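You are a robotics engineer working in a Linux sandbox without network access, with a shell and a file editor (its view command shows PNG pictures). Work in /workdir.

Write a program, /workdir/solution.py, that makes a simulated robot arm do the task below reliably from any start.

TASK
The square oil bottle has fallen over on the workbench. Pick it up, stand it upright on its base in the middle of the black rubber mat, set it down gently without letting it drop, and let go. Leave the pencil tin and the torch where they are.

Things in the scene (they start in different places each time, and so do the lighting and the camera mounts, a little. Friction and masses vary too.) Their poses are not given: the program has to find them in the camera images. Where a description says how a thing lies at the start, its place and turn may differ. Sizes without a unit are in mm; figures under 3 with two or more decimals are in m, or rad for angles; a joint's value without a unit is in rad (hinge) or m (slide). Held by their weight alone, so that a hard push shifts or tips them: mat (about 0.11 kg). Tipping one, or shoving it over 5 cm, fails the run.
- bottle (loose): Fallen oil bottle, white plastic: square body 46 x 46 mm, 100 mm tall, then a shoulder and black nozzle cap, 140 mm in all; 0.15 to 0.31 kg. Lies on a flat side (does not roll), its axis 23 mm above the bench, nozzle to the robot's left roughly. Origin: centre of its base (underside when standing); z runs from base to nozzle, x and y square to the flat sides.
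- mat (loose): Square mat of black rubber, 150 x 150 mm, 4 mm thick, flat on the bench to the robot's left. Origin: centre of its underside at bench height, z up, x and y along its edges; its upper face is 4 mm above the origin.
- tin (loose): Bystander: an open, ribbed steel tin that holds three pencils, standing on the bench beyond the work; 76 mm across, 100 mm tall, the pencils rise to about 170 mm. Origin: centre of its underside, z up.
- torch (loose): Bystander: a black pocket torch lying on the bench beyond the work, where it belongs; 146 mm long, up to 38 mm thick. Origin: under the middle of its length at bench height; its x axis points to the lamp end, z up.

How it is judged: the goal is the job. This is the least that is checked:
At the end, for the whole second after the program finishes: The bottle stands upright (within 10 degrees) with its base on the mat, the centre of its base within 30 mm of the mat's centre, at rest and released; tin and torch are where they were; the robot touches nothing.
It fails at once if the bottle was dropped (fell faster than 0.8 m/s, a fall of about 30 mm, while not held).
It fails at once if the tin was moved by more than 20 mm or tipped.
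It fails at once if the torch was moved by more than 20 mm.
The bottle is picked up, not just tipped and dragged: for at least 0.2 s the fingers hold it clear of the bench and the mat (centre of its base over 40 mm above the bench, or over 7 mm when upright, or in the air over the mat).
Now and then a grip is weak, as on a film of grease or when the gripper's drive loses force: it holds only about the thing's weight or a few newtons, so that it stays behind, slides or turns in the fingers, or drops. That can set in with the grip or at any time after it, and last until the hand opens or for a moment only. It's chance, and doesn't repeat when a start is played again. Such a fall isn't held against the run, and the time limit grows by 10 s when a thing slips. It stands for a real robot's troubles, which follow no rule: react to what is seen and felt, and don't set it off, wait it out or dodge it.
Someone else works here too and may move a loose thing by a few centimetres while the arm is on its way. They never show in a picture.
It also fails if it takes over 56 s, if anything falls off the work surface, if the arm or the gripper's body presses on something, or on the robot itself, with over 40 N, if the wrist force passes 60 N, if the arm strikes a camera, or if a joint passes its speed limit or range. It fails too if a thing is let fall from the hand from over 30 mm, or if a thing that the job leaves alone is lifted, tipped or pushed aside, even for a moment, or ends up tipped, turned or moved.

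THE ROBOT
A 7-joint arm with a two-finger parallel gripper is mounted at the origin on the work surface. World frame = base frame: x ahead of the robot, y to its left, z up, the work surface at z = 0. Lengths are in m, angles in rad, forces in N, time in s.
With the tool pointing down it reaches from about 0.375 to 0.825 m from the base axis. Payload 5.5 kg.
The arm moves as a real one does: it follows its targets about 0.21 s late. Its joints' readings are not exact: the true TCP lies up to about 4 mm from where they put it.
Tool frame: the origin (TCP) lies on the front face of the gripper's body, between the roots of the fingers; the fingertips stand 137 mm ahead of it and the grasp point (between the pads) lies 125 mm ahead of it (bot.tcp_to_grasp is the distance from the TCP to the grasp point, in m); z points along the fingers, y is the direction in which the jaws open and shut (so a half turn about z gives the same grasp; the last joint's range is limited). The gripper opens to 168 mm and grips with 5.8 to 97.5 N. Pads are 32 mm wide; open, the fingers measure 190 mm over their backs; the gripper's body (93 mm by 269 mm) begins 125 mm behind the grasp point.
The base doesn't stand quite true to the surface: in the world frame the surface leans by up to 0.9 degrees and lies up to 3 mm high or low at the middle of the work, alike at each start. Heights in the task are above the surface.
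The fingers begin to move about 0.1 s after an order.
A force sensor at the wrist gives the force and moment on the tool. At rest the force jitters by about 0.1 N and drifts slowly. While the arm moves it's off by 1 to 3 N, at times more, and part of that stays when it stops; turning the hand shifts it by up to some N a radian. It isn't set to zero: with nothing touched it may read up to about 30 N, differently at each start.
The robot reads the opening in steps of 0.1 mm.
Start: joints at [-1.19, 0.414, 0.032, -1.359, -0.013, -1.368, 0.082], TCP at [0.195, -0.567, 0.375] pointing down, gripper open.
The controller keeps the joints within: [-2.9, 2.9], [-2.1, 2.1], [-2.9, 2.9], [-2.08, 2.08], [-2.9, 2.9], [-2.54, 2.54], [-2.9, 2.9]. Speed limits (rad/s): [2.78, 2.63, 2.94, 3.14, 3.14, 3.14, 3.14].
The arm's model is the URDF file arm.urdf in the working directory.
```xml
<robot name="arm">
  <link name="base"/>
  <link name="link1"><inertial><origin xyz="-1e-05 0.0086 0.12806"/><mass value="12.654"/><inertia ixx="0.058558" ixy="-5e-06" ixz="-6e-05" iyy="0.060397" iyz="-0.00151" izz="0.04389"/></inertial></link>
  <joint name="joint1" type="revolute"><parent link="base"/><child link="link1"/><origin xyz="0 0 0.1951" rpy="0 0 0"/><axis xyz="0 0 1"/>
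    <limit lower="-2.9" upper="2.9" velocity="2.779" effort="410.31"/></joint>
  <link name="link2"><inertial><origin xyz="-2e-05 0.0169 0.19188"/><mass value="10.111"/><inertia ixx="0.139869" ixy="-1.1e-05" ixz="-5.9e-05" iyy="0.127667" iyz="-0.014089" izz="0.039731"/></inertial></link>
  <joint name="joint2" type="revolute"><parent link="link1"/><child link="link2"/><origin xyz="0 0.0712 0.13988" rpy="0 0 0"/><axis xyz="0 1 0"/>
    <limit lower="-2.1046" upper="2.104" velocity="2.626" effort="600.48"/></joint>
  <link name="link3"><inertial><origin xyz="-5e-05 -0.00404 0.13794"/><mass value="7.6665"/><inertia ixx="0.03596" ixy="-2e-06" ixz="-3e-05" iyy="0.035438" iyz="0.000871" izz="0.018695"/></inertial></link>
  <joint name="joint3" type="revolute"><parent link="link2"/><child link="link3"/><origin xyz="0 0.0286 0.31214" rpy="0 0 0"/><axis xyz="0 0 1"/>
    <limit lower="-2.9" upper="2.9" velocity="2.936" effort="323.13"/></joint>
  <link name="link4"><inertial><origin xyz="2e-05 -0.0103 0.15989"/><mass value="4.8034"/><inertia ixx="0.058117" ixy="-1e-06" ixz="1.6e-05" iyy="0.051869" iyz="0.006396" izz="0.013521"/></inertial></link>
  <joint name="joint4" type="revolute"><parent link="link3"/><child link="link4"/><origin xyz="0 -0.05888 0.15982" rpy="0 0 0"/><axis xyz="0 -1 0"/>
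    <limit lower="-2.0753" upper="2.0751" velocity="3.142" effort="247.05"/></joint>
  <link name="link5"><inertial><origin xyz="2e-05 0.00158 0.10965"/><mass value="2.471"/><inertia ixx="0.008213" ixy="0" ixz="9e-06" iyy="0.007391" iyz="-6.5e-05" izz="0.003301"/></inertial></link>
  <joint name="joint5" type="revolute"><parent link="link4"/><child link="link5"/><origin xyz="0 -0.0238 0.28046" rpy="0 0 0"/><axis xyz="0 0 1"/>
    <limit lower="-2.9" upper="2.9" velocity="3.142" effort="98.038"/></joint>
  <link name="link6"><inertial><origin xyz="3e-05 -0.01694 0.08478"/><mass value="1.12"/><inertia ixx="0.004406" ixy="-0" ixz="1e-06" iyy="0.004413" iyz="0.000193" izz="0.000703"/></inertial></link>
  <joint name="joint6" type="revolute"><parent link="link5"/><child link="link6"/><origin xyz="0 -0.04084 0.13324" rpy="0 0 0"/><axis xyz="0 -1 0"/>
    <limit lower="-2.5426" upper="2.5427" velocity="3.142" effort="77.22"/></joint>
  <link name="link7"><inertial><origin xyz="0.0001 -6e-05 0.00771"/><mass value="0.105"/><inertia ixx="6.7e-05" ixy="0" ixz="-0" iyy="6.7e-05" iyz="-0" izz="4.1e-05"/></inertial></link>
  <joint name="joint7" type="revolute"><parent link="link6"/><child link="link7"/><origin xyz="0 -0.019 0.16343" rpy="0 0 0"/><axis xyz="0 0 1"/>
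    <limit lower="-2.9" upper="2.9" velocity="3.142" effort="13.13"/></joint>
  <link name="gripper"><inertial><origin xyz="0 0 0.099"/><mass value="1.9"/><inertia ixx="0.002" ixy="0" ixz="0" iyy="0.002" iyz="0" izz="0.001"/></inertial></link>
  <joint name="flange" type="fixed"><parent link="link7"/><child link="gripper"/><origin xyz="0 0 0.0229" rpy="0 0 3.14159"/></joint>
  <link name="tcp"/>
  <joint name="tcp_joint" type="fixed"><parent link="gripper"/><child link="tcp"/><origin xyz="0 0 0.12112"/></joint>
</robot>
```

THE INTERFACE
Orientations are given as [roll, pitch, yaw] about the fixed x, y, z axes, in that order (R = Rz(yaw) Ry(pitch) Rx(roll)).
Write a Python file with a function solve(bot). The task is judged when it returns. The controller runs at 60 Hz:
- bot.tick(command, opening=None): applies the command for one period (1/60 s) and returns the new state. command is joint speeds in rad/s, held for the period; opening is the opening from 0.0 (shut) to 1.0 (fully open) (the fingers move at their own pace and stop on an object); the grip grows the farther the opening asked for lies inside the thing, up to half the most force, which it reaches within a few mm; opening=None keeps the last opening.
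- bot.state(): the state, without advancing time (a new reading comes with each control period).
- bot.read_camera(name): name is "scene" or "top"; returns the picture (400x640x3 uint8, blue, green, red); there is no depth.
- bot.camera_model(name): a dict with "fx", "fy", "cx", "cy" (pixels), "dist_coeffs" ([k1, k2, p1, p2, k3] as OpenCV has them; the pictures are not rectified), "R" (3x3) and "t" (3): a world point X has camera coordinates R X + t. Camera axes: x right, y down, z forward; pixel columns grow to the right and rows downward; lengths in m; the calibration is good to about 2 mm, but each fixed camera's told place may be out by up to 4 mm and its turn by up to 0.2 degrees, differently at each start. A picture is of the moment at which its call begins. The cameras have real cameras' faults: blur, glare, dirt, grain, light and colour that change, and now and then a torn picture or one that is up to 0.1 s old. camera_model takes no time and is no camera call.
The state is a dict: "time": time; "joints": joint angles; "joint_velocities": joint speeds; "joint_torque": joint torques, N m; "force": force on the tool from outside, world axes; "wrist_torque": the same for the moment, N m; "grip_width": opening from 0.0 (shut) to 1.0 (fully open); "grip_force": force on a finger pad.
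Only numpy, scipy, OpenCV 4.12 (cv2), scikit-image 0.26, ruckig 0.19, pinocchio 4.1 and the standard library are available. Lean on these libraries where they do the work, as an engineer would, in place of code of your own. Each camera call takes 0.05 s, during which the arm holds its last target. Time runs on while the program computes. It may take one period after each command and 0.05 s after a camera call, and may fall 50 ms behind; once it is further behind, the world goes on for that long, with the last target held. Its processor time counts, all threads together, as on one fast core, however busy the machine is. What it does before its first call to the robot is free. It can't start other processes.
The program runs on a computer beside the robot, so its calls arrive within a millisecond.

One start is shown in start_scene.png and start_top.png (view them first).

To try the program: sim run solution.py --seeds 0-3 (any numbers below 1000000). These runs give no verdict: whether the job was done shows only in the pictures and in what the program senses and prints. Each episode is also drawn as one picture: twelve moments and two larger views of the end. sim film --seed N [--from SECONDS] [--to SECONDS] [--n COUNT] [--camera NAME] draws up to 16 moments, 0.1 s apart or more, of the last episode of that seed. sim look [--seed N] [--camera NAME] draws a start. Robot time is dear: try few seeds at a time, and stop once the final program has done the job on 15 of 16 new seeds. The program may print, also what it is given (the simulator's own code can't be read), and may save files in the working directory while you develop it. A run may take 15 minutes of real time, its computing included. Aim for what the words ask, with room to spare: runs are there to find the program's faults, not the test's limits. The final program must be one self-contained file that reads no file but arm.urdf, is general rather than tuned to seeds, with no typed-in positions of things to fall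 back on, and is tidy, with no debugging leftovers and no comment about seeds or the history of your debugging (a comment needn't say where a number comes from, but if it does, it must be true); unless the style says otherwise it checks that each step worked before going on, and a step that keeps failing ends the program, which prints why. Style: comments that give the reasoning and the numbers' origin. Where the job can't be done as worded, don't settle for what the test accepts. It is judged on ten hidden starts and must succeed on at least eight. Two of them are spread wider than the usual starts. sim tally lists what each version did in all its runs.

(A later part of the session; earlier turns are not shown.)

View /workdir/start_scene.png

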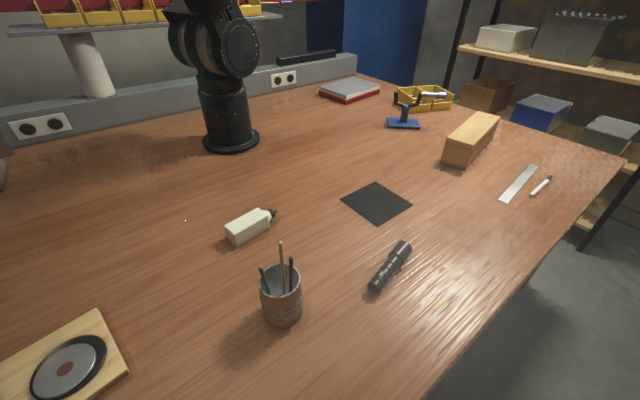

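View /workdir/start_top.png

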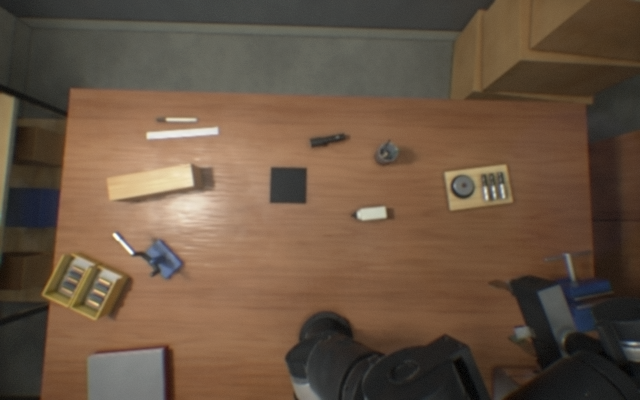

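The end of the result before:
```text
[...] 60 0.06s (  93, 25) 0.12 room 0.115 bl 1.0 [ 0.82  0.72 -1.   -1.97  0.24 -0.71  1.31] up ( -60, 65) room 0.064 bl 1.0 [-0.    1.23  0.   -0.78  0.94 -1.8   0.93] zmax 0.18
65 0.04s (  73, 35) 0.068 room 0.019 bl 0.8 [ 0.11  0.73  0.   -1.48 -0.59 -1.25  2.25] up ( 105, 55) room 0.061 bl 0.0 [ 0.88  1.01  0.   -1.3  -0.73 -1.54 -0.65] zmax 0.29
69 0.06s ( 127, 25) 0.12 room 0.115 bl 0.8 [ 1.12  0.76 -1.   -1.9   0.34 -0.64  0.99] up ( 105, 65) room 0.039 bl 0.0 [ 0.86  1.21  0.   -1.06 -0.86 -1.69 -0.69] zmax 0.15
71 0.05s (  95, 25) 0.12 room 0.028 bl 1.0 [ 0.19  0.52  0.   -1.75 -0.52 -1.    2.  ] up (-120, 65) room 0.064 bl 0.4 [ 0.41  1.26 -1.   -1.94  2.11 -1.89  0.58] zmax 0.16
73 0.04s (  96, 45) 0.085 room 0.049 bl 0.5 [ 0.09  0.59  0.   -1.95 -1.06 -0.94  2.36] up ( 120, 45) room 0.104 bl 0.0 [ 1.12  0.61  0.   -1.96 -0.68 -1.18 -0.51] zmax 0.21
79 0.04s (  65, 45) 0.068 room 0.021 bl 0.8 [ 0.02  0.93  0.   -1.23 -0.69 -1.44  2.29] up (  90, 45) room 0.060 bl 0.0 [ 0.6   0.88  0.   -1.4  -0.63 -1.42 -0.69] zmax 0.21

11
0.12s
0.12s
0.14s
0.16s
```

```bash
cd /workdir; cat > dev/p4_job.py <<'E'
# --------------------------------------------------------------------- job

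# True fits scored 0.25 to 0.6 on trial pictures, even in glare or gloom.
LEAST_CONTRAST = 0.2
CENTRED = 0.012           # of the 30 mm allowed; the rest is for the cameras' error
UPRIGHT = np.radians(5)   # It would topple at over 20 degrees, and the fit is good to about 2.
TOUCH_FORCE = 5.0         # above the wrist sensor's 1 to 3 N of error in motion
BUMP_FORCE = 12.0
ATTEMPTS = 5


def credible(fit):
    return fit.visible > 0.2 and fit.score > LEAST_CONTRAST * fit.visible


class Job:
    def __init__(self, bot):
        self.bot = bot
        self.arm = Arm(bot)
        self.kinematics = self.arm.kinematics
        self.home = self.arm.q.copy()
        self.views = []
        self.things = {}     # poses of mat, tin and torch
        self.planner = None
        self.bottle = None   # its pose in the world, when last seen
        self.held = None     # its pose in the hand, while it is gripped

    # Seeing

    def look(self):
        """Take fresh pictures and bring the poses of mat, tin and torch up to date."""
        names = ("scene", "top")
        pictures = [[self.bot.read_camera(name) for name in names] for _ in range(3)]
        self.views = [View(self.bot.camera_model(name), series) for name, series in zip(names, zip(*pictures))]
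        solids = self.kinematics.solids(self.arm.q, self.arm.opening)
        if self.held is not None:
            solids.append(transform(self.arm.pose @ self.held, BOTTLE_HULL))
        self.hide(solids)
        for name, shape in (("mat", MAT), ("tin", TIN), ("torch", TORCH)):
            known = name in self.things
            fit = follow(self.views, shape, self.things[name]) if known else find(self.views, shape)
            if credible(fit):  # One that the arm hides for now keeps its last pose.
                self.things[name] = fit.pose
            elif not known:
                raise StepFailed(f"the {name} is not to be seen")
        self.planner = Planner(self.kinematics, cameras=[view.position for view in self.views], **self.things)

    def hide(self, solids):
        for view in self.views:
            view.hide(solids)

    def hide_in_front_of(self, point):
        """Mask what stands between a point and each camera. Against what is behind, white shows well."""
        solids = self.kinematics.solids(self.arm.q, self.arm.opening) + [transform(self.things["tin"], TIN.parts[1][1])]
        for view in self.views:
            depth = np.linalg.norm(point - view.position) + 0.01
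            view.hide([solid for solid in solids if np.linalg.norm(solid.mean(axis=0) - view.position) < depth])

    def find_bottle(self):
        """Search the whole bench for the bottle, lying or standing."""
        self.look()
        self.hide_in_front_of((MID_REACH, 0, -1))
        fit = max((find(self.views, shape) for shape in (LYING, STANDING)), key=lambda fit: fit.score)
        if not credible(fit) or fit.visible < 0.5:
            raise StepFailed("the bottle is not to be seen")
        self.bottle = fit.pose

    def follow_bottle(self):
        """Find the bottle again near where it was on the bench."""
        self.look()
        self.hide_in_front_of(transform(self.bottle, (0, 0, GRIP_ALONG)))
        fit = follow(self.views, STANDING if is_standing(self.bottle) else LYING, self.bottle)
        if not credible(fit):
            raise StepFailed("the bottle is no longer where it was")
        self.bottle = fit.pose

    def follow_held_bottle(self):
        """Find the bottle between the pads, where it can have slid, and turned about the jaw axis."""
        if self.arm.opening < 0.004:
            raise StepFailed("the bottle has slipped out of the fingers")
        self.look()
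        hand = self.arm.pose
        self.hide_in_front_of(hand[:3, 3])
        plane = hand @ frame(roll=np.pi / 2)
        expected = hand @ self.held
        _, rough = search(self.views, BOTTLE_PARTS, expected, plane, 0.048, np.arange(-9, 10) * np.pi / 15)
        kept, found = (refine(self.views, BOTTLE_PARTS, pose, plane) for pose in (expected, rough))
        fit = found if found.score > 1.1 * kept.score else kept
        if not credible(fit):
            raise StepFailed("the bottle is not to be seen in the hand")
        # Unless it has plainly turned, the attitude in which it was gripped is the more exact.
        seen = fit.pose.copy()
        if difference(seen, expected)[1] < UPRIGHT:
            seen[:3, :3] = expected[:3, :3]
            seen[:3, 3] += transform(fit.pose, (0, 0, GRIP_ALONG)) - transform(seen, (0, 0, GRIP_ALONG))
        self.held = np.linalg.inv(hand) @ seen

    def off_centre(self, bottle):
        return np.linalg.norm(bottle[:2, 3] - self.things["mat"][:2, 3])

    def done(self):
        return is_standing(self.bottle) and self.off_centre(self.bottle) < 1.5 * CENTRED

    # Moving

    def go_straight(self, pose, speed, force=None):
        """Move in a straight line. Returns False if it met that much force and stopped."""
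        arm = self.arm
        path = self.kinematics.line(arm.q, pose)
        if path is None:
            raise StepFailed("a straight move is out of reach")
        if force is None:
            return arm.run(path, speed)
        zero = arm.rest(0.1)
        if arm.run(path, speed, stop=lambda: np.linalg.norm(arm.state["force"] - zero) > force):
            return True
        arm.halt()
        return False

    def go(self, path):
        """Follow a free path: gently with the bottle, and not further once it is lost."""
        arm = self.arm
        if self.held is None:
            arm.run(path, 0.5)
        elif not arm.run(path, 0.3, stop=lambda: arm.opening < 0.004):
            arm.halt()

    def lower(self, depth):
        """Go down until the wrist feels a touch, by `depth` at most. Returns whether it did."""
        return not self.go_straight(raised(self.arm.pose, -depth), 0.015, TOUCH_FORCE)

    # The steps

    def pick_up(self):
        arm = self.arm
        for _ in range(3):
            move = self.planner.pick(arm.q, self.bottle)
            if move is None:
                raise StepFailed("there is no safe way to take the bottle")
            planned = self.bottle
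            arm.tick(arm.q, move.opening)
            self.go(move.path)
            self.follow_bottle()
            # The grasp goes along with a small change in the bottle's pose; a large one needs a new plan.
            grasp = self.bottle @ np.linalg.inv(planned) @ move.goal
            distance, angle = difference(grasp, move.goal)
            if distance < 0.01 and angle < 0.1 and self.planner.grasp_room(grasp, move.opening) > TIGHT_CLEARANCE:
                break
        else:
            raise StepFailed("the bottle keeps moving")

        planned = self.bottle
        if not self.go_straight(grasp, 0.08, BUMP_FORCE):
            raise StepFailed("the fingers bumped into something")
        self.follow_bottle()
        distance, angle = difference(self.bottle, planned)
        if distance > 0.015 or angle > 0.2:
            raise StepFailed("the bottle was moved as the fingers came down")

        arm.grip(0.0)
        # The pads centre the bottle and square it up; along them it stays as it was.
        held = np.linalg.inv(arm.pose) @ planned
        held[1, 3] = 0
        self.held = held
        if abs(arm.opening - 2 * HALF_WIDTH) > 0.005:
            raise StepFailed(f"the jaws closed to {1000 * arm.opening:.0f} mm, not on the bottle's sides")
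        self.go_straight(raised(arm.pose, LIFT), 0.12)

    def set_down(self):
        """Bring the bottle to rest: upright on the mat if this grip allows it, else lying."""
        arm = self.arm
        for _ in range(7):
            self.follow_held_bottle()
            move = self.planner.place(arm.q, self.held, True) or self.planner.place(arm.q, self.held, False)
            if move is None:
                raise StepFailed("there is no safe way to set the bottle down")
            ready = raised(move.goal, HOVER)
            distance, angle = difference(arm.pose, ready)
            if distance > 0.012 or angle > 0.03:
                self.go(move.path)
                continue
            self.go_straight(raised(ready, -0.006), 0.06)
            touched = self.lower(HOVER + 0.01)
            before = self.held
            self.follow_held_bottle()
            bottle = arm.pose @ self.held
            # In a weak grip the bottle slides up the pads rather than pushing back; the cameras show that.
            resting = lowest([bottle], BOTTLE_HULL) < (0.018 if touched else MAT_TOP + 0.004)
            aligned = difference(self.held, before)[1] < UPRIGHT
            if resting and aligned and (not is_standing(bottle) or self.off_centre(bottle) < CENTRED):
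                return
            self.go_straight(raised(arm.pose, HOVER), 0.06)
        raise StepFailed("the bottle does not stay put in the fingers")

    def let_go(self):
        arm = self.arm
        self.bottle, self.held = arm.pose @ self.held, None
        arm.grip(RELEASE_OPENING)
        if arm.opening < RELEASE_OPENING - 0.01:
            raise StepFailed("the jaws did not open")
        self.go_straight(backed_off(arm.pose), 0.12)

    def recover(self):
        """After a failed step: put down whatever is in the hand, and take the arm out of the pictures."""
        arm = self.arm
        if self.held is not None and arm.opening > 0.004:
            self.lower(max(0.001, lowest([arm.pose], box(*hand_boxes(0)[0])) - 0.008))
            self.let_go()
        self.held = None
        if self.planner is not None:
            back = self.kinematics.line(arm.q, backed_off(arm.pose)) if arm.pose[2, 3] < 0.08 else None
            if back is not None:
                self.go(back)
            self.go(np.linspace(arm.q, self.planner.above(arm.q, max(0.0, 0.2 - arm.pose[2, 3])), 5))
            path = self.planner.travel(arm.q, self.home, arm.opening)
            if path is not None:
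                self.go(path)

    def attempt(self):
        """One round of seeing, picking and placing. Returns whether the job is done."""
        self.find_bottle()
        while not self.done():
            self.pick_up()
            self.set_down()
            self.let_go()
            self.follow_bottle()


def solve(bot):
    job = Job(bot)
    for _ in range(ATTEMPTS):
        try:
            job.attempt()
            print(f"Done: the bottle stands {1000 * job.off_centre(job.bottle):.0f} mm from the mat's centre.")
            return
        except StepFailed as failure:
            print(f"At {job.arm.state['time']:.1f} s: {failure}.")
            job.recover()
    print(f"Giving up after {ATTEMPTS} failed attempts.")
E
cat > dev/p9_log.py <<'E'

import pickle, time as _t
np.set_printoptions(precision=3,suppress=True,linewidth=200)
_solve=solve; LOG={'ticks':[],'looks':[],'fits':[]}
def _wrap(cls,name,show=None):
    f=getattr(cls,name)
    def g(self,*a,**k):
        r=f(self,*a,**k); show(self,a,r); return r
    setattr(cls,name,g)
_wrap(Arm,'tick',lambda s,a,r:LOG['ticks'].append(dict(s.state,q=s.q)))
def T(s): return '%.1f'%s.bot.state()['time']
def ang(p): return np.degrees(np.arctan2(p[0,2],-p[2,2]))
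_wrap(Job,'look',lambda s,a,r:LOG['looks'].append(dict(t=s.bot.state()['time'],q=s.arm.q,op=s.arm.opening,held=s.held,bottle=s.bottle,things=dict(s.things),img=list(IM))))
IM=[];_vi=View.__init__
def _v(self,m,p):
    _vi(self,m,p); IM.append((m,p)); del IM[:-2]
View.__init__=_v
_cr=credible;CR=[]
def credible(f):
    CR.append(f);return _cr(f)
def sc():
    r=' '.join('%.2f/%.2f'%(f.score/max(f.visible,1e-3),f.visible) for f in CR);LOG['looks'][-1]['fit']=CR[-1].pose;CR.clear();return r
for n in('find_bottle','follow_bottle'): _wrap(Job,n,lambda s,a,r,n=n:print(T(s),n,s.bottle[:3,3],s.bottle[:3,2],'mat',s.things['mat'][:2,3],sc()))
_wrap(Job,'follow_held_bottle',lambda s,a,r:print(T(s),'held',s.held[:3,3],'ang %.1f seen %.1f'%(ang(s.held),ang(np.linalg.inv(s.arm.pose)@CR[-1].pose)),'base',(s.arm.pose@s.held)[:3,3],'mat',s.things['mat'][:2,3],sc(),'grip %.1f'%s.arm.state['grip_force']))
_wrap(Job,'lower',lambda s,a,r:print(T(s),'lower',r,'base z %.4f'%(s.arm.pose@s.held)[2,3]))
_wrap(Arm,'grip',lambda s,a,r:print(T(s),'grip %.4f %.1f'%(s.opening,s.state['grip_force'])))
def solve(bot):
    try: _solve(bot)
    finally:
        n='data/r_%d.pkl'%(_t.time()*1000);print(n);pickle.dump(LOG,open(n,'wb'))
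E
cat > dev/build.sh <<'E'
cd /workdir; cat dev/p0_head.py dev/p1_vision.py dev/p2_arm.py dev/p3_plan.py dev/p4_job.py > solution.py; cat solution.py dev/p9_log.py > dev/logged.py
E
sh dev/build.sh; sim run dev/logged.py --seeds 3
```

```text
seed 3: ran (21.44 s, 0.91 s of it while the program computed)
  peaks (forces smoothed over 0.04 s; joint_speed as a share of its limit): {'wrist_N': 31.42, 'joint_speed': 0.38}; upsets: ['bottle was moved 25 mm at 1.9 s']
  printed:
    0.7 find_bottle [ 0.439 -0.149  0.023] [0.154 0.988 0.   ] mat [0.547 0.164] 0.59/1.00 0.35/1.00 0.43/1.00 0.60/1.00
    4.3 follow_bottle [ 0.427 -0.128  0.023] [0.152 0.988 0.   ] mat [0.544 0.164] 0.61/0.59 0.35/1.00 0.43/1.00 0.57/1.00
    5.7 follow_bottle [ 0.427 -0.128  0.023] [0.15  0.989 0.   ] mat [0.544 0.167] 0.60/0.58 0.35/1.00 0.43/1.00 0.58/1.00
    8.1 follow_bottle [ 0.428 -0.127  0.023] [0.177 0.984 0.   ] mat [0.545 0.16 ] 0.61/0.56 0.35/1.00 0.43/1.00 0.62/0.58
    8.7 grip 0.0459 48.7
    10.3 held [0.037 0.    0.048] ang -45.0 seen -45.0 base [ 0.427 -0.128  0.104] mat [0.545 0.163] 0.61/0.66 0.35/1.00 0.43/1.00 0.56/0.59 grip 48.7
    14.3 held [0.036 0.    0.049] ang -45.0 seen -46.2 base [0.545 0.162 0.029] mat [0.547 0.163] 0.60/0.84 0.35/1.00 0.43/1.00 0.51/0.75 grip 48.7
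    17.2 lower True base z 0.0020
    17.6 held [ 0.038 -0.     0.051] ang -45.0 seen -45.4 base [ 0.547  0.164 -0.   ] mat [0.547 0.163] 0.60/0.82 0.35/1.00 0.43/1.00 0.49/0.75 grip 48.7
    18.1 grip 0.0899 0.0
    20.0 follow_bottle [ 0.544  0.166 -0.   ] [-0.001 -0.001  1.   ] mat [0.548 0.162] 0.55/1.00 0.35/1.00 0.43/1.00 0.52/1.00
    Done: the bottle stands 6 mm from the mat's centre.
    data/r_1799226285401.pkl
seed 3 drawn, picture: /workdir/pics/film_5_3.png
1 run
```

View /workdir/pics/film_5_3.png

```bash
cd /workdir; cat > dev/ov.py <<'E'
import pickle,sys
exec(open('solution.py').read())
L=pickle.load(open(sys.argv[1],'rb'));K=Kinematics(.1254);rows=[]
sel=[int(a) for a in sys.argv[2:]] or range(len(L['looks']))
for l in [L['looks'][i] for i in sel]:
    r=[]
    for m,p in l['img']:
        v=View(m,p);o=cv2.resize(np.median(p,0).astype(np.uint8),None,fx=3,fy=3,interpolation=cv2.INTER_CUBIC)
        def dr(ve,c): cv2.polylines(o,[cv2.convexHull(np.int32(v.project(ve)*3+1.5))],True,c,1)
        for s in K.solids(l['q'],l['op']): dr(s,(0,255,255))
        if 'fit' in l:
            for _,ve in BOTTLE_PARTS: dr(transform(l['fit'],ve),(255,0,0))
        dr(transform(l['things']['mat'],MAT.parts[0][1]),(0,255,0))
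        c=np.int32(v.project(K.pose(l['q'])[:3,3]+[0,0,.04])*3);x=np.clip(c[0]-240,0,1920-480);y=np.clip(c[1]-240,0,1200-480)
        o=o[y:y+480,x:x+480].copy();cv2.putText(o,'%.1f'%l['t'],(5,20),0,.7,(255,255,255));r.append(o)
    rows.append(np.vstack(r))
cv2.imwrite('pics/ov.png',np.hstack(rows))
E
python dev/ov.py data/r_1799226285401.pkl 2 3 4 6
cat > dev/tk.py <<'E'
import pickle,sys
exec(open('solution.py').read())
np.set_printoptions(precision=3,suppress=True,linewidth=200)
L=pickle.load(open(sys.argv[1],'rb'));K=Kinematics(.1254);a,b,n=map(float,sys.argv[2:5])
for t in [t for t in L['ticks'] if a<=t['time']<=b][::int(n)]:
    print('%.2f cmd %.4f z %.4f'%(t['time'],K.pose(t['q'])[2,3],K.pose(t['joints'])[2,3]),t['force'].round(1),t['wrist_torque'],'w %.4f g %.1f'%(t['grip_width']*.168,t['grip_force']))
E
python dev/tk.py data/r_1799226285401.pkl 16.4 18.2 2;python dev/tk.py data/r_1799226285401.pkl 5.7 16.4 12
```

View /workdir/pics/ov.png

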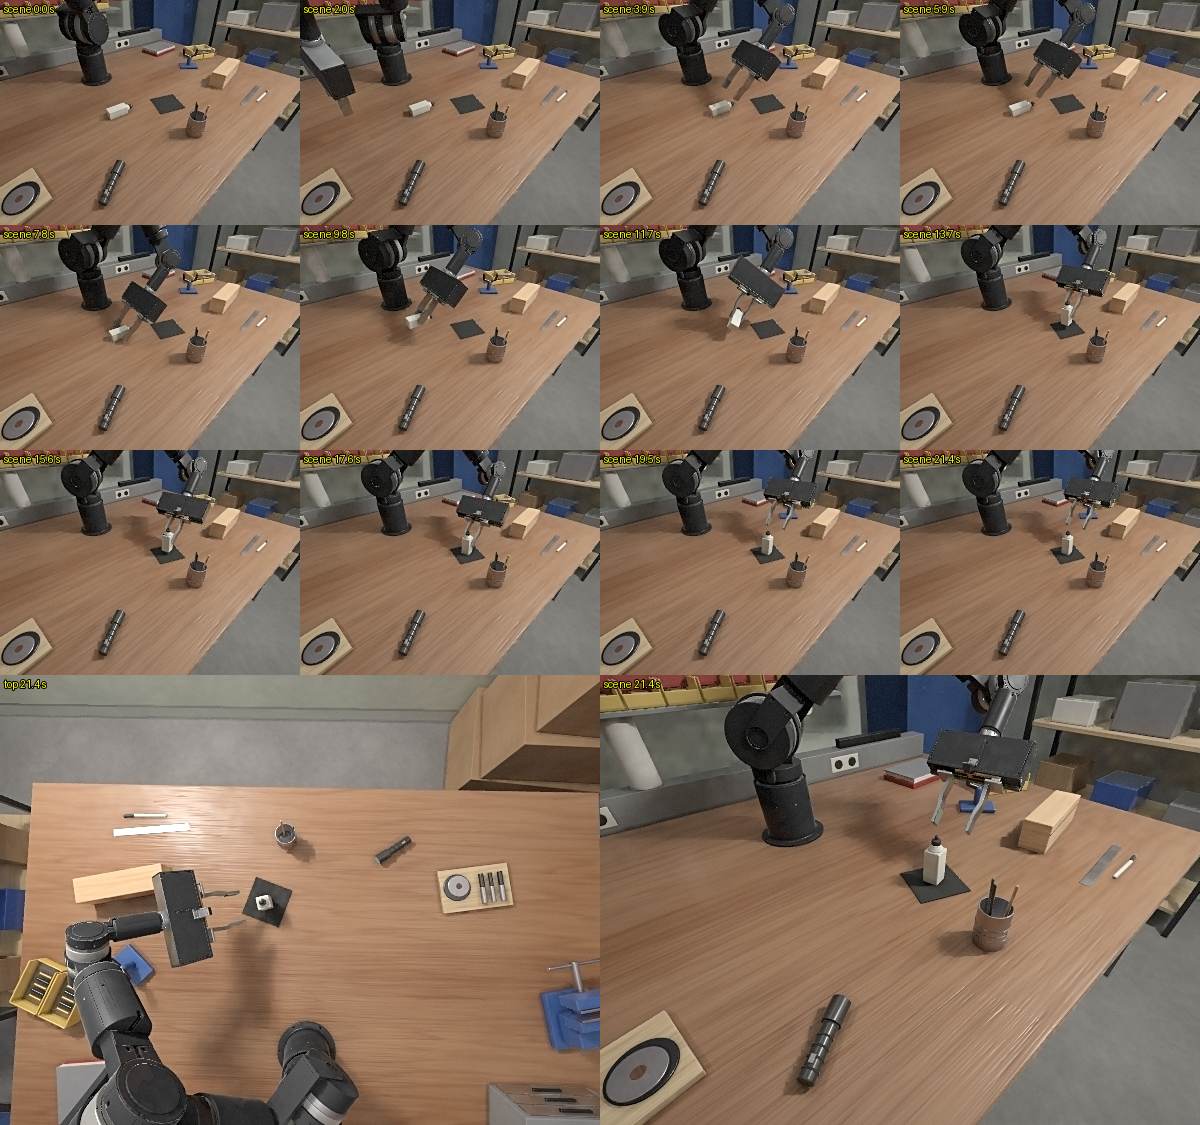

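```text
16.41 cmd 0.0645 z 0.0678 [ 4.7 -0.7 -2.1] [1.901 0.427 0.009] w 0.0459 g 48.7
16.44 cmd 0.0640 z 0.0673 [ 5.2 -0.2 -2.1] [1.902 0.424 0.003] w 0.0459 g 48.7
16.48 cmd 0.0635 z 0.0668 [ 5.2 -0.5 -2.1] [1.91  0.42  0.001] w 0.0459 g 48.7
16.51 cmd 0.0630 z 0.0663 [ 5.  -0.7 -2.3] [1.905 0.42  0.01 ] w 0.0459 g 48.7
16.54 cmd 0.0625 z 0.0658 [ 5.2 -0.6 -1.9] [1.905 0.433 0.002] w 0.0459 g 48.7
16.57 cmd 0.0620 z 0.0652 [ 5.3 -0.4 -2. ] [ 1.911  0.431 -0.002] w 0.0459 g 48.7
16.61 cmd 0.0615 z 0.0647 [ 5.3 -0.2 -1.9] [1.909 0.426 0.003] w 0.0459 g 48.7
16.64 cmd 0.0610 z 0.0642 [ 4.9 -0.2 -1.8] [1.909 0.422 0.006] w 0.0459 g 48.7
16.68 cmd 0.0605 z 0.0637 [ 5.1 -0.6 -2. ] [1.901 0.438 0.   ] w 0.0459 g 48.7
16.71 cmd 0.0600 z 0.0632 [ 5.3 -0.9 -1.7] [1.902 0.418 0.002] w 0.0459 g 48.7
16.74 cmd 0.0595 z 0.0627 [ 5.5 -0.8 -2.2] [1.902 0.428 0.009] w 0.0459 g 48.7
16.77 cmd 0.0590 z 0.0622 [ 5.6 -0.5 -2.4] [1.9   0.422 0.002] w 0.0459 g 48.7
16.81 cmd 0.0621 z 0.0620 [-1.3  8.7 15.6] [ 0.376  0.879 -0.814] w 0.0459 g 48.7
16.84 cmd 0.0621 z 0.0620 [-7.2 15.4 29.2] [-0.829  1.63  -1.753] w 0.0459 g 48.7
16.88 cmd 0.0621 z 0.0619 [-8.  13.9 30. ] [-1.421  1.717 -1.988] w 0.0459 g 48.8
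16.91 cmd 0.0621 z 0.0619 [-5.4  8.8 24.2] [-1.425  1.429 -1.741] w 0.0459 g 48.7
16.94 cmd 0.0621 z 0.0619 [-4.5  6.4 21.5] [-1.475  1.264 -1.612] w 0.0459 g 48.7
16.98 cmd 0.0621 z 0.0619 [-3.9  5.6 21.2] [-1.482  1.239 -1.598] w 0.0459 g 48.7
17.01 cmd 0.0621 z 0.0619 [-4.1  5.6 21.5] [-1.48   1.245 -1.591] w 0.0459 g 48.7
17.04 cmd 0.0621 z 0.0619 [-4.2  5.7 21.4] [-1.48   1.245 -1.599] w 0.0459 g 48.7
17.07 cmd 0.0621 z 0.0619 [-4.1  5.6 21.3] [-1.474  1.247 -1.606] w 0.0459 g 48.7
17.11 cmd 0.0621 z 0.0619 [-3.9  5.8 21.2] [-1.479  1.246 -1.6  ] w 0.0459 g 48.7
17.14 cmd 0.0621 z 0.0619 [-4.2  5.9 21. ] [-1.486  1.245 -1.592] w 0.0459 g 48.7
17.18 cmd 0.0621 z 0.0619 [-4.1  5.9 21.1] [-1.484  1.243 -1.595] w 0.0459 g 48.7
17.21 cmd 0.0621 z 0.0619 [-3.9  5.5 21.2] [-1.476  1.241 -1.604] w 0.0459 g 48.7
17.60 cmd 0.0621 z 0.0619 [-3.9  5.7 21.3] [-1.47   1.246 -1.592] w 0.0459 g 48.7
17.63 cmd 0.0621 z 0.0619 [-3.8  5.4 21.2] [-1.484  1.239 -1.596] w 0.0459 g 48.7
17.67 cmd 0.0621 z 0.0619 [-4.   5.6 21.2] [-1.473  1.243 -1.601] w 0.0459 g 48.7
17.70 cmd 0.0621 z 0.0617 [ 5.4 -1.3 -1.3] [ 1.475  0.367 -0.05 ] w 0.0483 g 0.0
17.73 cmd 0.0621 z 0.0617 [ 4.6 -0.6  0.6] [ 1.362  0.356 -0.071] w 0.0533 g 0.0
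17.77 cmd 0.0621 z 0.0617 [ 5.3 -0.3  1. ] [ 1.364  0.308 -0.017] w 0.0595 g 0.0
17.80 cmd 0.0621 z 0.0617 [ 4.9 -0.5  0.3] [ 1.428  0.337 -0.029] w 0.0662 g 0.0
17.83 cmd 0.0621 z 0.0617 [ 5.1 -0.3  0.4] [ 1.44   0.316 -0.   ] w 0.0732 g 0.0
17.87 cmd 0.0621 z 0.0617 [ 5.2 -0.2  0.4] [1.43  0.302 0.001] w 0.0804 g 0.0
17.90 cmd 0.0621 z 0.0617 [ 5.3 -0.6  0.2] [1.433 0.303 0.007] w 0.0853 g 0.0
17.93 cmd 0.0621 z 0.0617 [ 5.5 -0.4  0.1] [1.44  0.303 0.01 ] w 0.0876 g 0.0
17.97 cmd 0.0621 z 0.0617 [ 5.5 -0.4  0.4] [1.437 0.305 0.01 ] w 0.0889 g 0.0
18.00 cmd 0.0621 z 0.0617 [ 5.5 -0.2  0.3] [1.441 0.298 0.007] w 0.0894 g 0.0
18.03 cmd 0.0621 z 0.0617 [ 5.4 -0.3  0.4] [1.435 0.305 0.006] w 0.0898 g 0.0
18.07 cmd 0.0621 z 0.0617 [ 5.4 -0.6  0.6] [1.438 0.302 0.005] w 0.0899 g 0.0
18.10 cmd 0.0621 z 0.0617 [ 5.3 -0.3  0.2] [1.428 0.297 0.007] w 0.0899 g 0.0
18.13 cmd 0.0621 z 0.0617 [ 5.4 -0.4  0.2] [1.439 0.297 0.005] w 0.0900 g 0.0
18.17 cmd 0.0622 z 0.0617 [ 5.4 -0.1  0.3] [1.445 0.302 0.005] w 0.0900 g 0.0
18.20 cmd 0.0626 z 0.0617 [ 5.4 -0.2  0.5] [1.433 0.294 0.006] w 0.0900 g 0.0
5.70 cmd 0.1097 z 0.1100 [ 5.6 -0.2 -0.1] [ 1.47  -0.245  0.084] w 0.1200 g 0.0
5.90 cmd 0.1080 z 0.1100 [ 5.6 -0.2  0.1] [ 1.471 -0.244  0.088] w 0.1200 g 0.0
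6.10 cmd 0.0977 z 0.1083 [5.7 0.4 0.8] [ 1.502 -0.22   0.053] w 0.1200 g 0.0
6.30 cmd 0.0864 z 0.0979 [5.  0.  0.4] [ 1.466 -0.228  0.073] w 0.1200 g 0.0
6.50 cmd 0.0751 z 0.0865 [ 5.3 -0.2  0.5] [ 1.468 -0.243  0.086] w 0.1200 g 0.0
6.70 cmd 0.0638 z 0.0752 [5.3 0.7 0.1] [ 1.467 -0.239  0.08 ] w 0.1200 g 0.0
6.90 cmd 0.0526 z 0.0639 [ 5.9 -0.2 -0.6] [ 1.467 -0.24   0.081] w 0.1200 g 0.0
7.10 cmd 0.0413 z 0.0526 [6.5 0.4 0. ] [ 1.473 -0.237  0.084] w 0.1200 g 0.0
7.30 cmd 0.0325 z 0.0414 [ 5.9 -0.5 -0.3] [ 1.467 -0.241  0.088] w 0.1200 g 0.0
7.50 cmd 0.0320 z 0.0338 [ 6.1 -0.7 -0.1] [ 1.468 -0.234  0.069] w 0.1200 g 0.0
7.70 cmd 0.0320 z 0.0325 [ 5.6 -0.3  0.1] [ 1.472 -0.24   0.087] w 0.1200 g 0.0
8.25 cmd 0.0320 z 0.0324 [ 5.7 -0.1 -0. ] [ 1.477 -0.236  0.081] w 0.1126 g 0.0
8.45 cmd 0.0320 z 0.0324 [ 5.6 -0.2  0. ] [ 1.469 -0.243  0.079] w 0.0710 g 0.0
8.65 cmd 0.0320 z 0.0324 [6.2 2.1 6. ] [ 0.844 -0.327  0.152] w 0.0459 g 48.7
8.85 cmd 0.0380 z 0.0324 [5.4 1.9 5.6] [ 0.887 -0.143 -0.024] w 0.0459 g 48.7
9.05 cmd 0.0604 z 0.0371 [ 6.1  0.8 -4.3] [ 2.065 -0.337  0.091] w 0.0459 g 48.7
9.25 cmd 0.0844 z 0.0607 [ 4.9 -0.1 -1.9] [ 1.925 -0.282  0.057] w 0.0459 g 48.7
9.45 cmd 0.1065 z 0.0855 [ 5.1 -1.  -1.6] [ 1.938 -0.322  0.085] w 0.0459 g 48.7
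9.65 cmd 0.1120 z 0.1056 [ 5.3 -0.6 -1.5] [ 1.845 -0.306  0.094] w 0.0459 g 48.7
9.85 cmd 0.1120 z 0.1114 [ 5.8 -0.4 -2.1] [ 1.923 -0.308  0.085] w 0.0459 g 48.7
10.41 cmd 0.1120 z 0.1122 [ 5.7 -0.4 -2.6] [ 1.944 -0.308  0.079] w 0.0459 g 48.7
10.61 cmd 0.1117 z 0.1124 [ 5.5 -0.9 -2.8] [ 1.93  -0.297  0.064] w 0.0459 g 48.7
10.81 cmd 0.1106 z 0.1134 [ 5.   0.3 -2.7] [ 1.88  -0.274  0.066] w 0.0459 g 48.7
11.01 cmd 0.1092 z 0.1126 [ 6.3 -0.1 -2.5] [ 1.916 -0.238  0.076] w 0.0459 g 48.7
11.21 cmd 0.1078 z 0.1107 [ 6.3  0.6 -1.5] [ 1.943 -0.197  0.084] w 0.0459 g 48.7
11.41 cmd 0.1063 z 0.1093 [ 5.9  0.6 -2.8] [ 1.954 -0.152  0.071] w 0.0459 g 48.7
11.61 cmd 0.1047 z 0.1079 [ 5.9 -0.  -2.9] [ 1.954 -0.089  0.072] w 0.0459 g 48.7
11.81 cmd 0.1031 z 0.1063 [ 3.8  0.3 -3.9] [ 1.953 -0.042  0.056] w 0.0459 g 48.7
12.01 cmd 0.1015 z 0.1048 [ 6.3 -0.4 -4. ] [1.952 0.014 0.05 ] w 0.0459 g 48.7
12.21 cmd 0.0998 z 0.1032 [ 4.8 -0.7 -1.1] [1.948 0.062 0.047] w 0.0459 g 48.7
12.41 cmd 0.0980 z 0.1015 [ 6.2 -0.3 -2.2] [1.95  0.119 0.032] w 0.0459 g 48.7
12.61 cmd 0.0962 z 0.0998 [ 5.4 -0.6 -2.6] [1.944 0.171 0.024] w 0.0459 g 48.7
12.81 cmd 0.0944 z 0.0981 [ 5.4 -0.3 -1.9] [1.94  0.223 0.017] w 0.0459 g 48.7
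13.01 cmd 0.0925 z 0.0963 [ 5.8  0.2 -2.1] [1.931 0.266 0.01 ] w 0.0459 g 48.7
13.21 cmd 0.0907 z 0.0944 [ 4.   0.4 -2.5] [1.917 0.327 0.009] w 0.0459 g 48.7
13.41 cmd 0.0895 z 0.0926 [ 5.2 -0.9 -1.6] [1.946 0.384 0.027] w 0.0459 g 48.7
13.61 cmd 0.0893 z 0.0913 [ 4.9 -0.4 -3.6] [1.944 0.415 0.021] w 0.0459 g 48.7
13.81 cmd 0.0893 z 0.0909 [ 4.8 -0.9 -1.9] [1.904 0.424 0.013] w 0.0459 g 48.7
14.36 cmd 0.0891 z 0.0897 [ 5.1 -0.4 -2.1] [1.907 0.425 0.005] w 0.0459 g 48.7
14.56 cmd 0.0835 z 0.0892 [ 5.3 -0.6 -2.2] [ 1.879  0.419 -0.005] w 0.0459 g 48.7
14.76 cmd 0.0831 z 0.0853 [ 5.3  0.2 -2.5] [1.947 0.431 0.006] w 0.0459 g 48.7
14.96 cmd 0.0831 z 0.0837 [ 5.4 -0.1 -2.2] [1.92  0.416 0.008] w 0.0459 g 48.7
15.16 cmd 0.0830 z 0.0834 [ 5.4 -0.5 -1.9] [1.904 0.421 0.006] w 0.0459 g 48.7
15.36 cmd 0.0803 z 0.0831 [ 5.3 -0.5 -2. ] [1.893 0.423 0.005] w 0.0459 g 48.7
15.56 cmd 0.0773 z 0.0810 [ 5.6 -0.5 -2.1] [1.892 0.423 0.003] w 0.0459 g 48.7
15.76 cmd 0.0743 z 0.0777 [ 5.5 -0.6 -2.3] [1.907 0.419 0.008] w 0.0459 g 48.7
15.96 cmd 0.0713 z 0.0748 [ 5.6 -0.5 -2.2] [1.909 0.413 0.023] w 0.0459 g 48.7
16.16 cmd 0.0683 z 0.0716 [ 5.3 -0.2 -2.5] [1.901 0.428 0.005] w 0.0459 g 48.7
16.36 cmd 0.0653 z 0.0685 [ 5.2 -0.8 -2.1] [1.902 0.421 0.001] w 0.0459 g 48.7
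```

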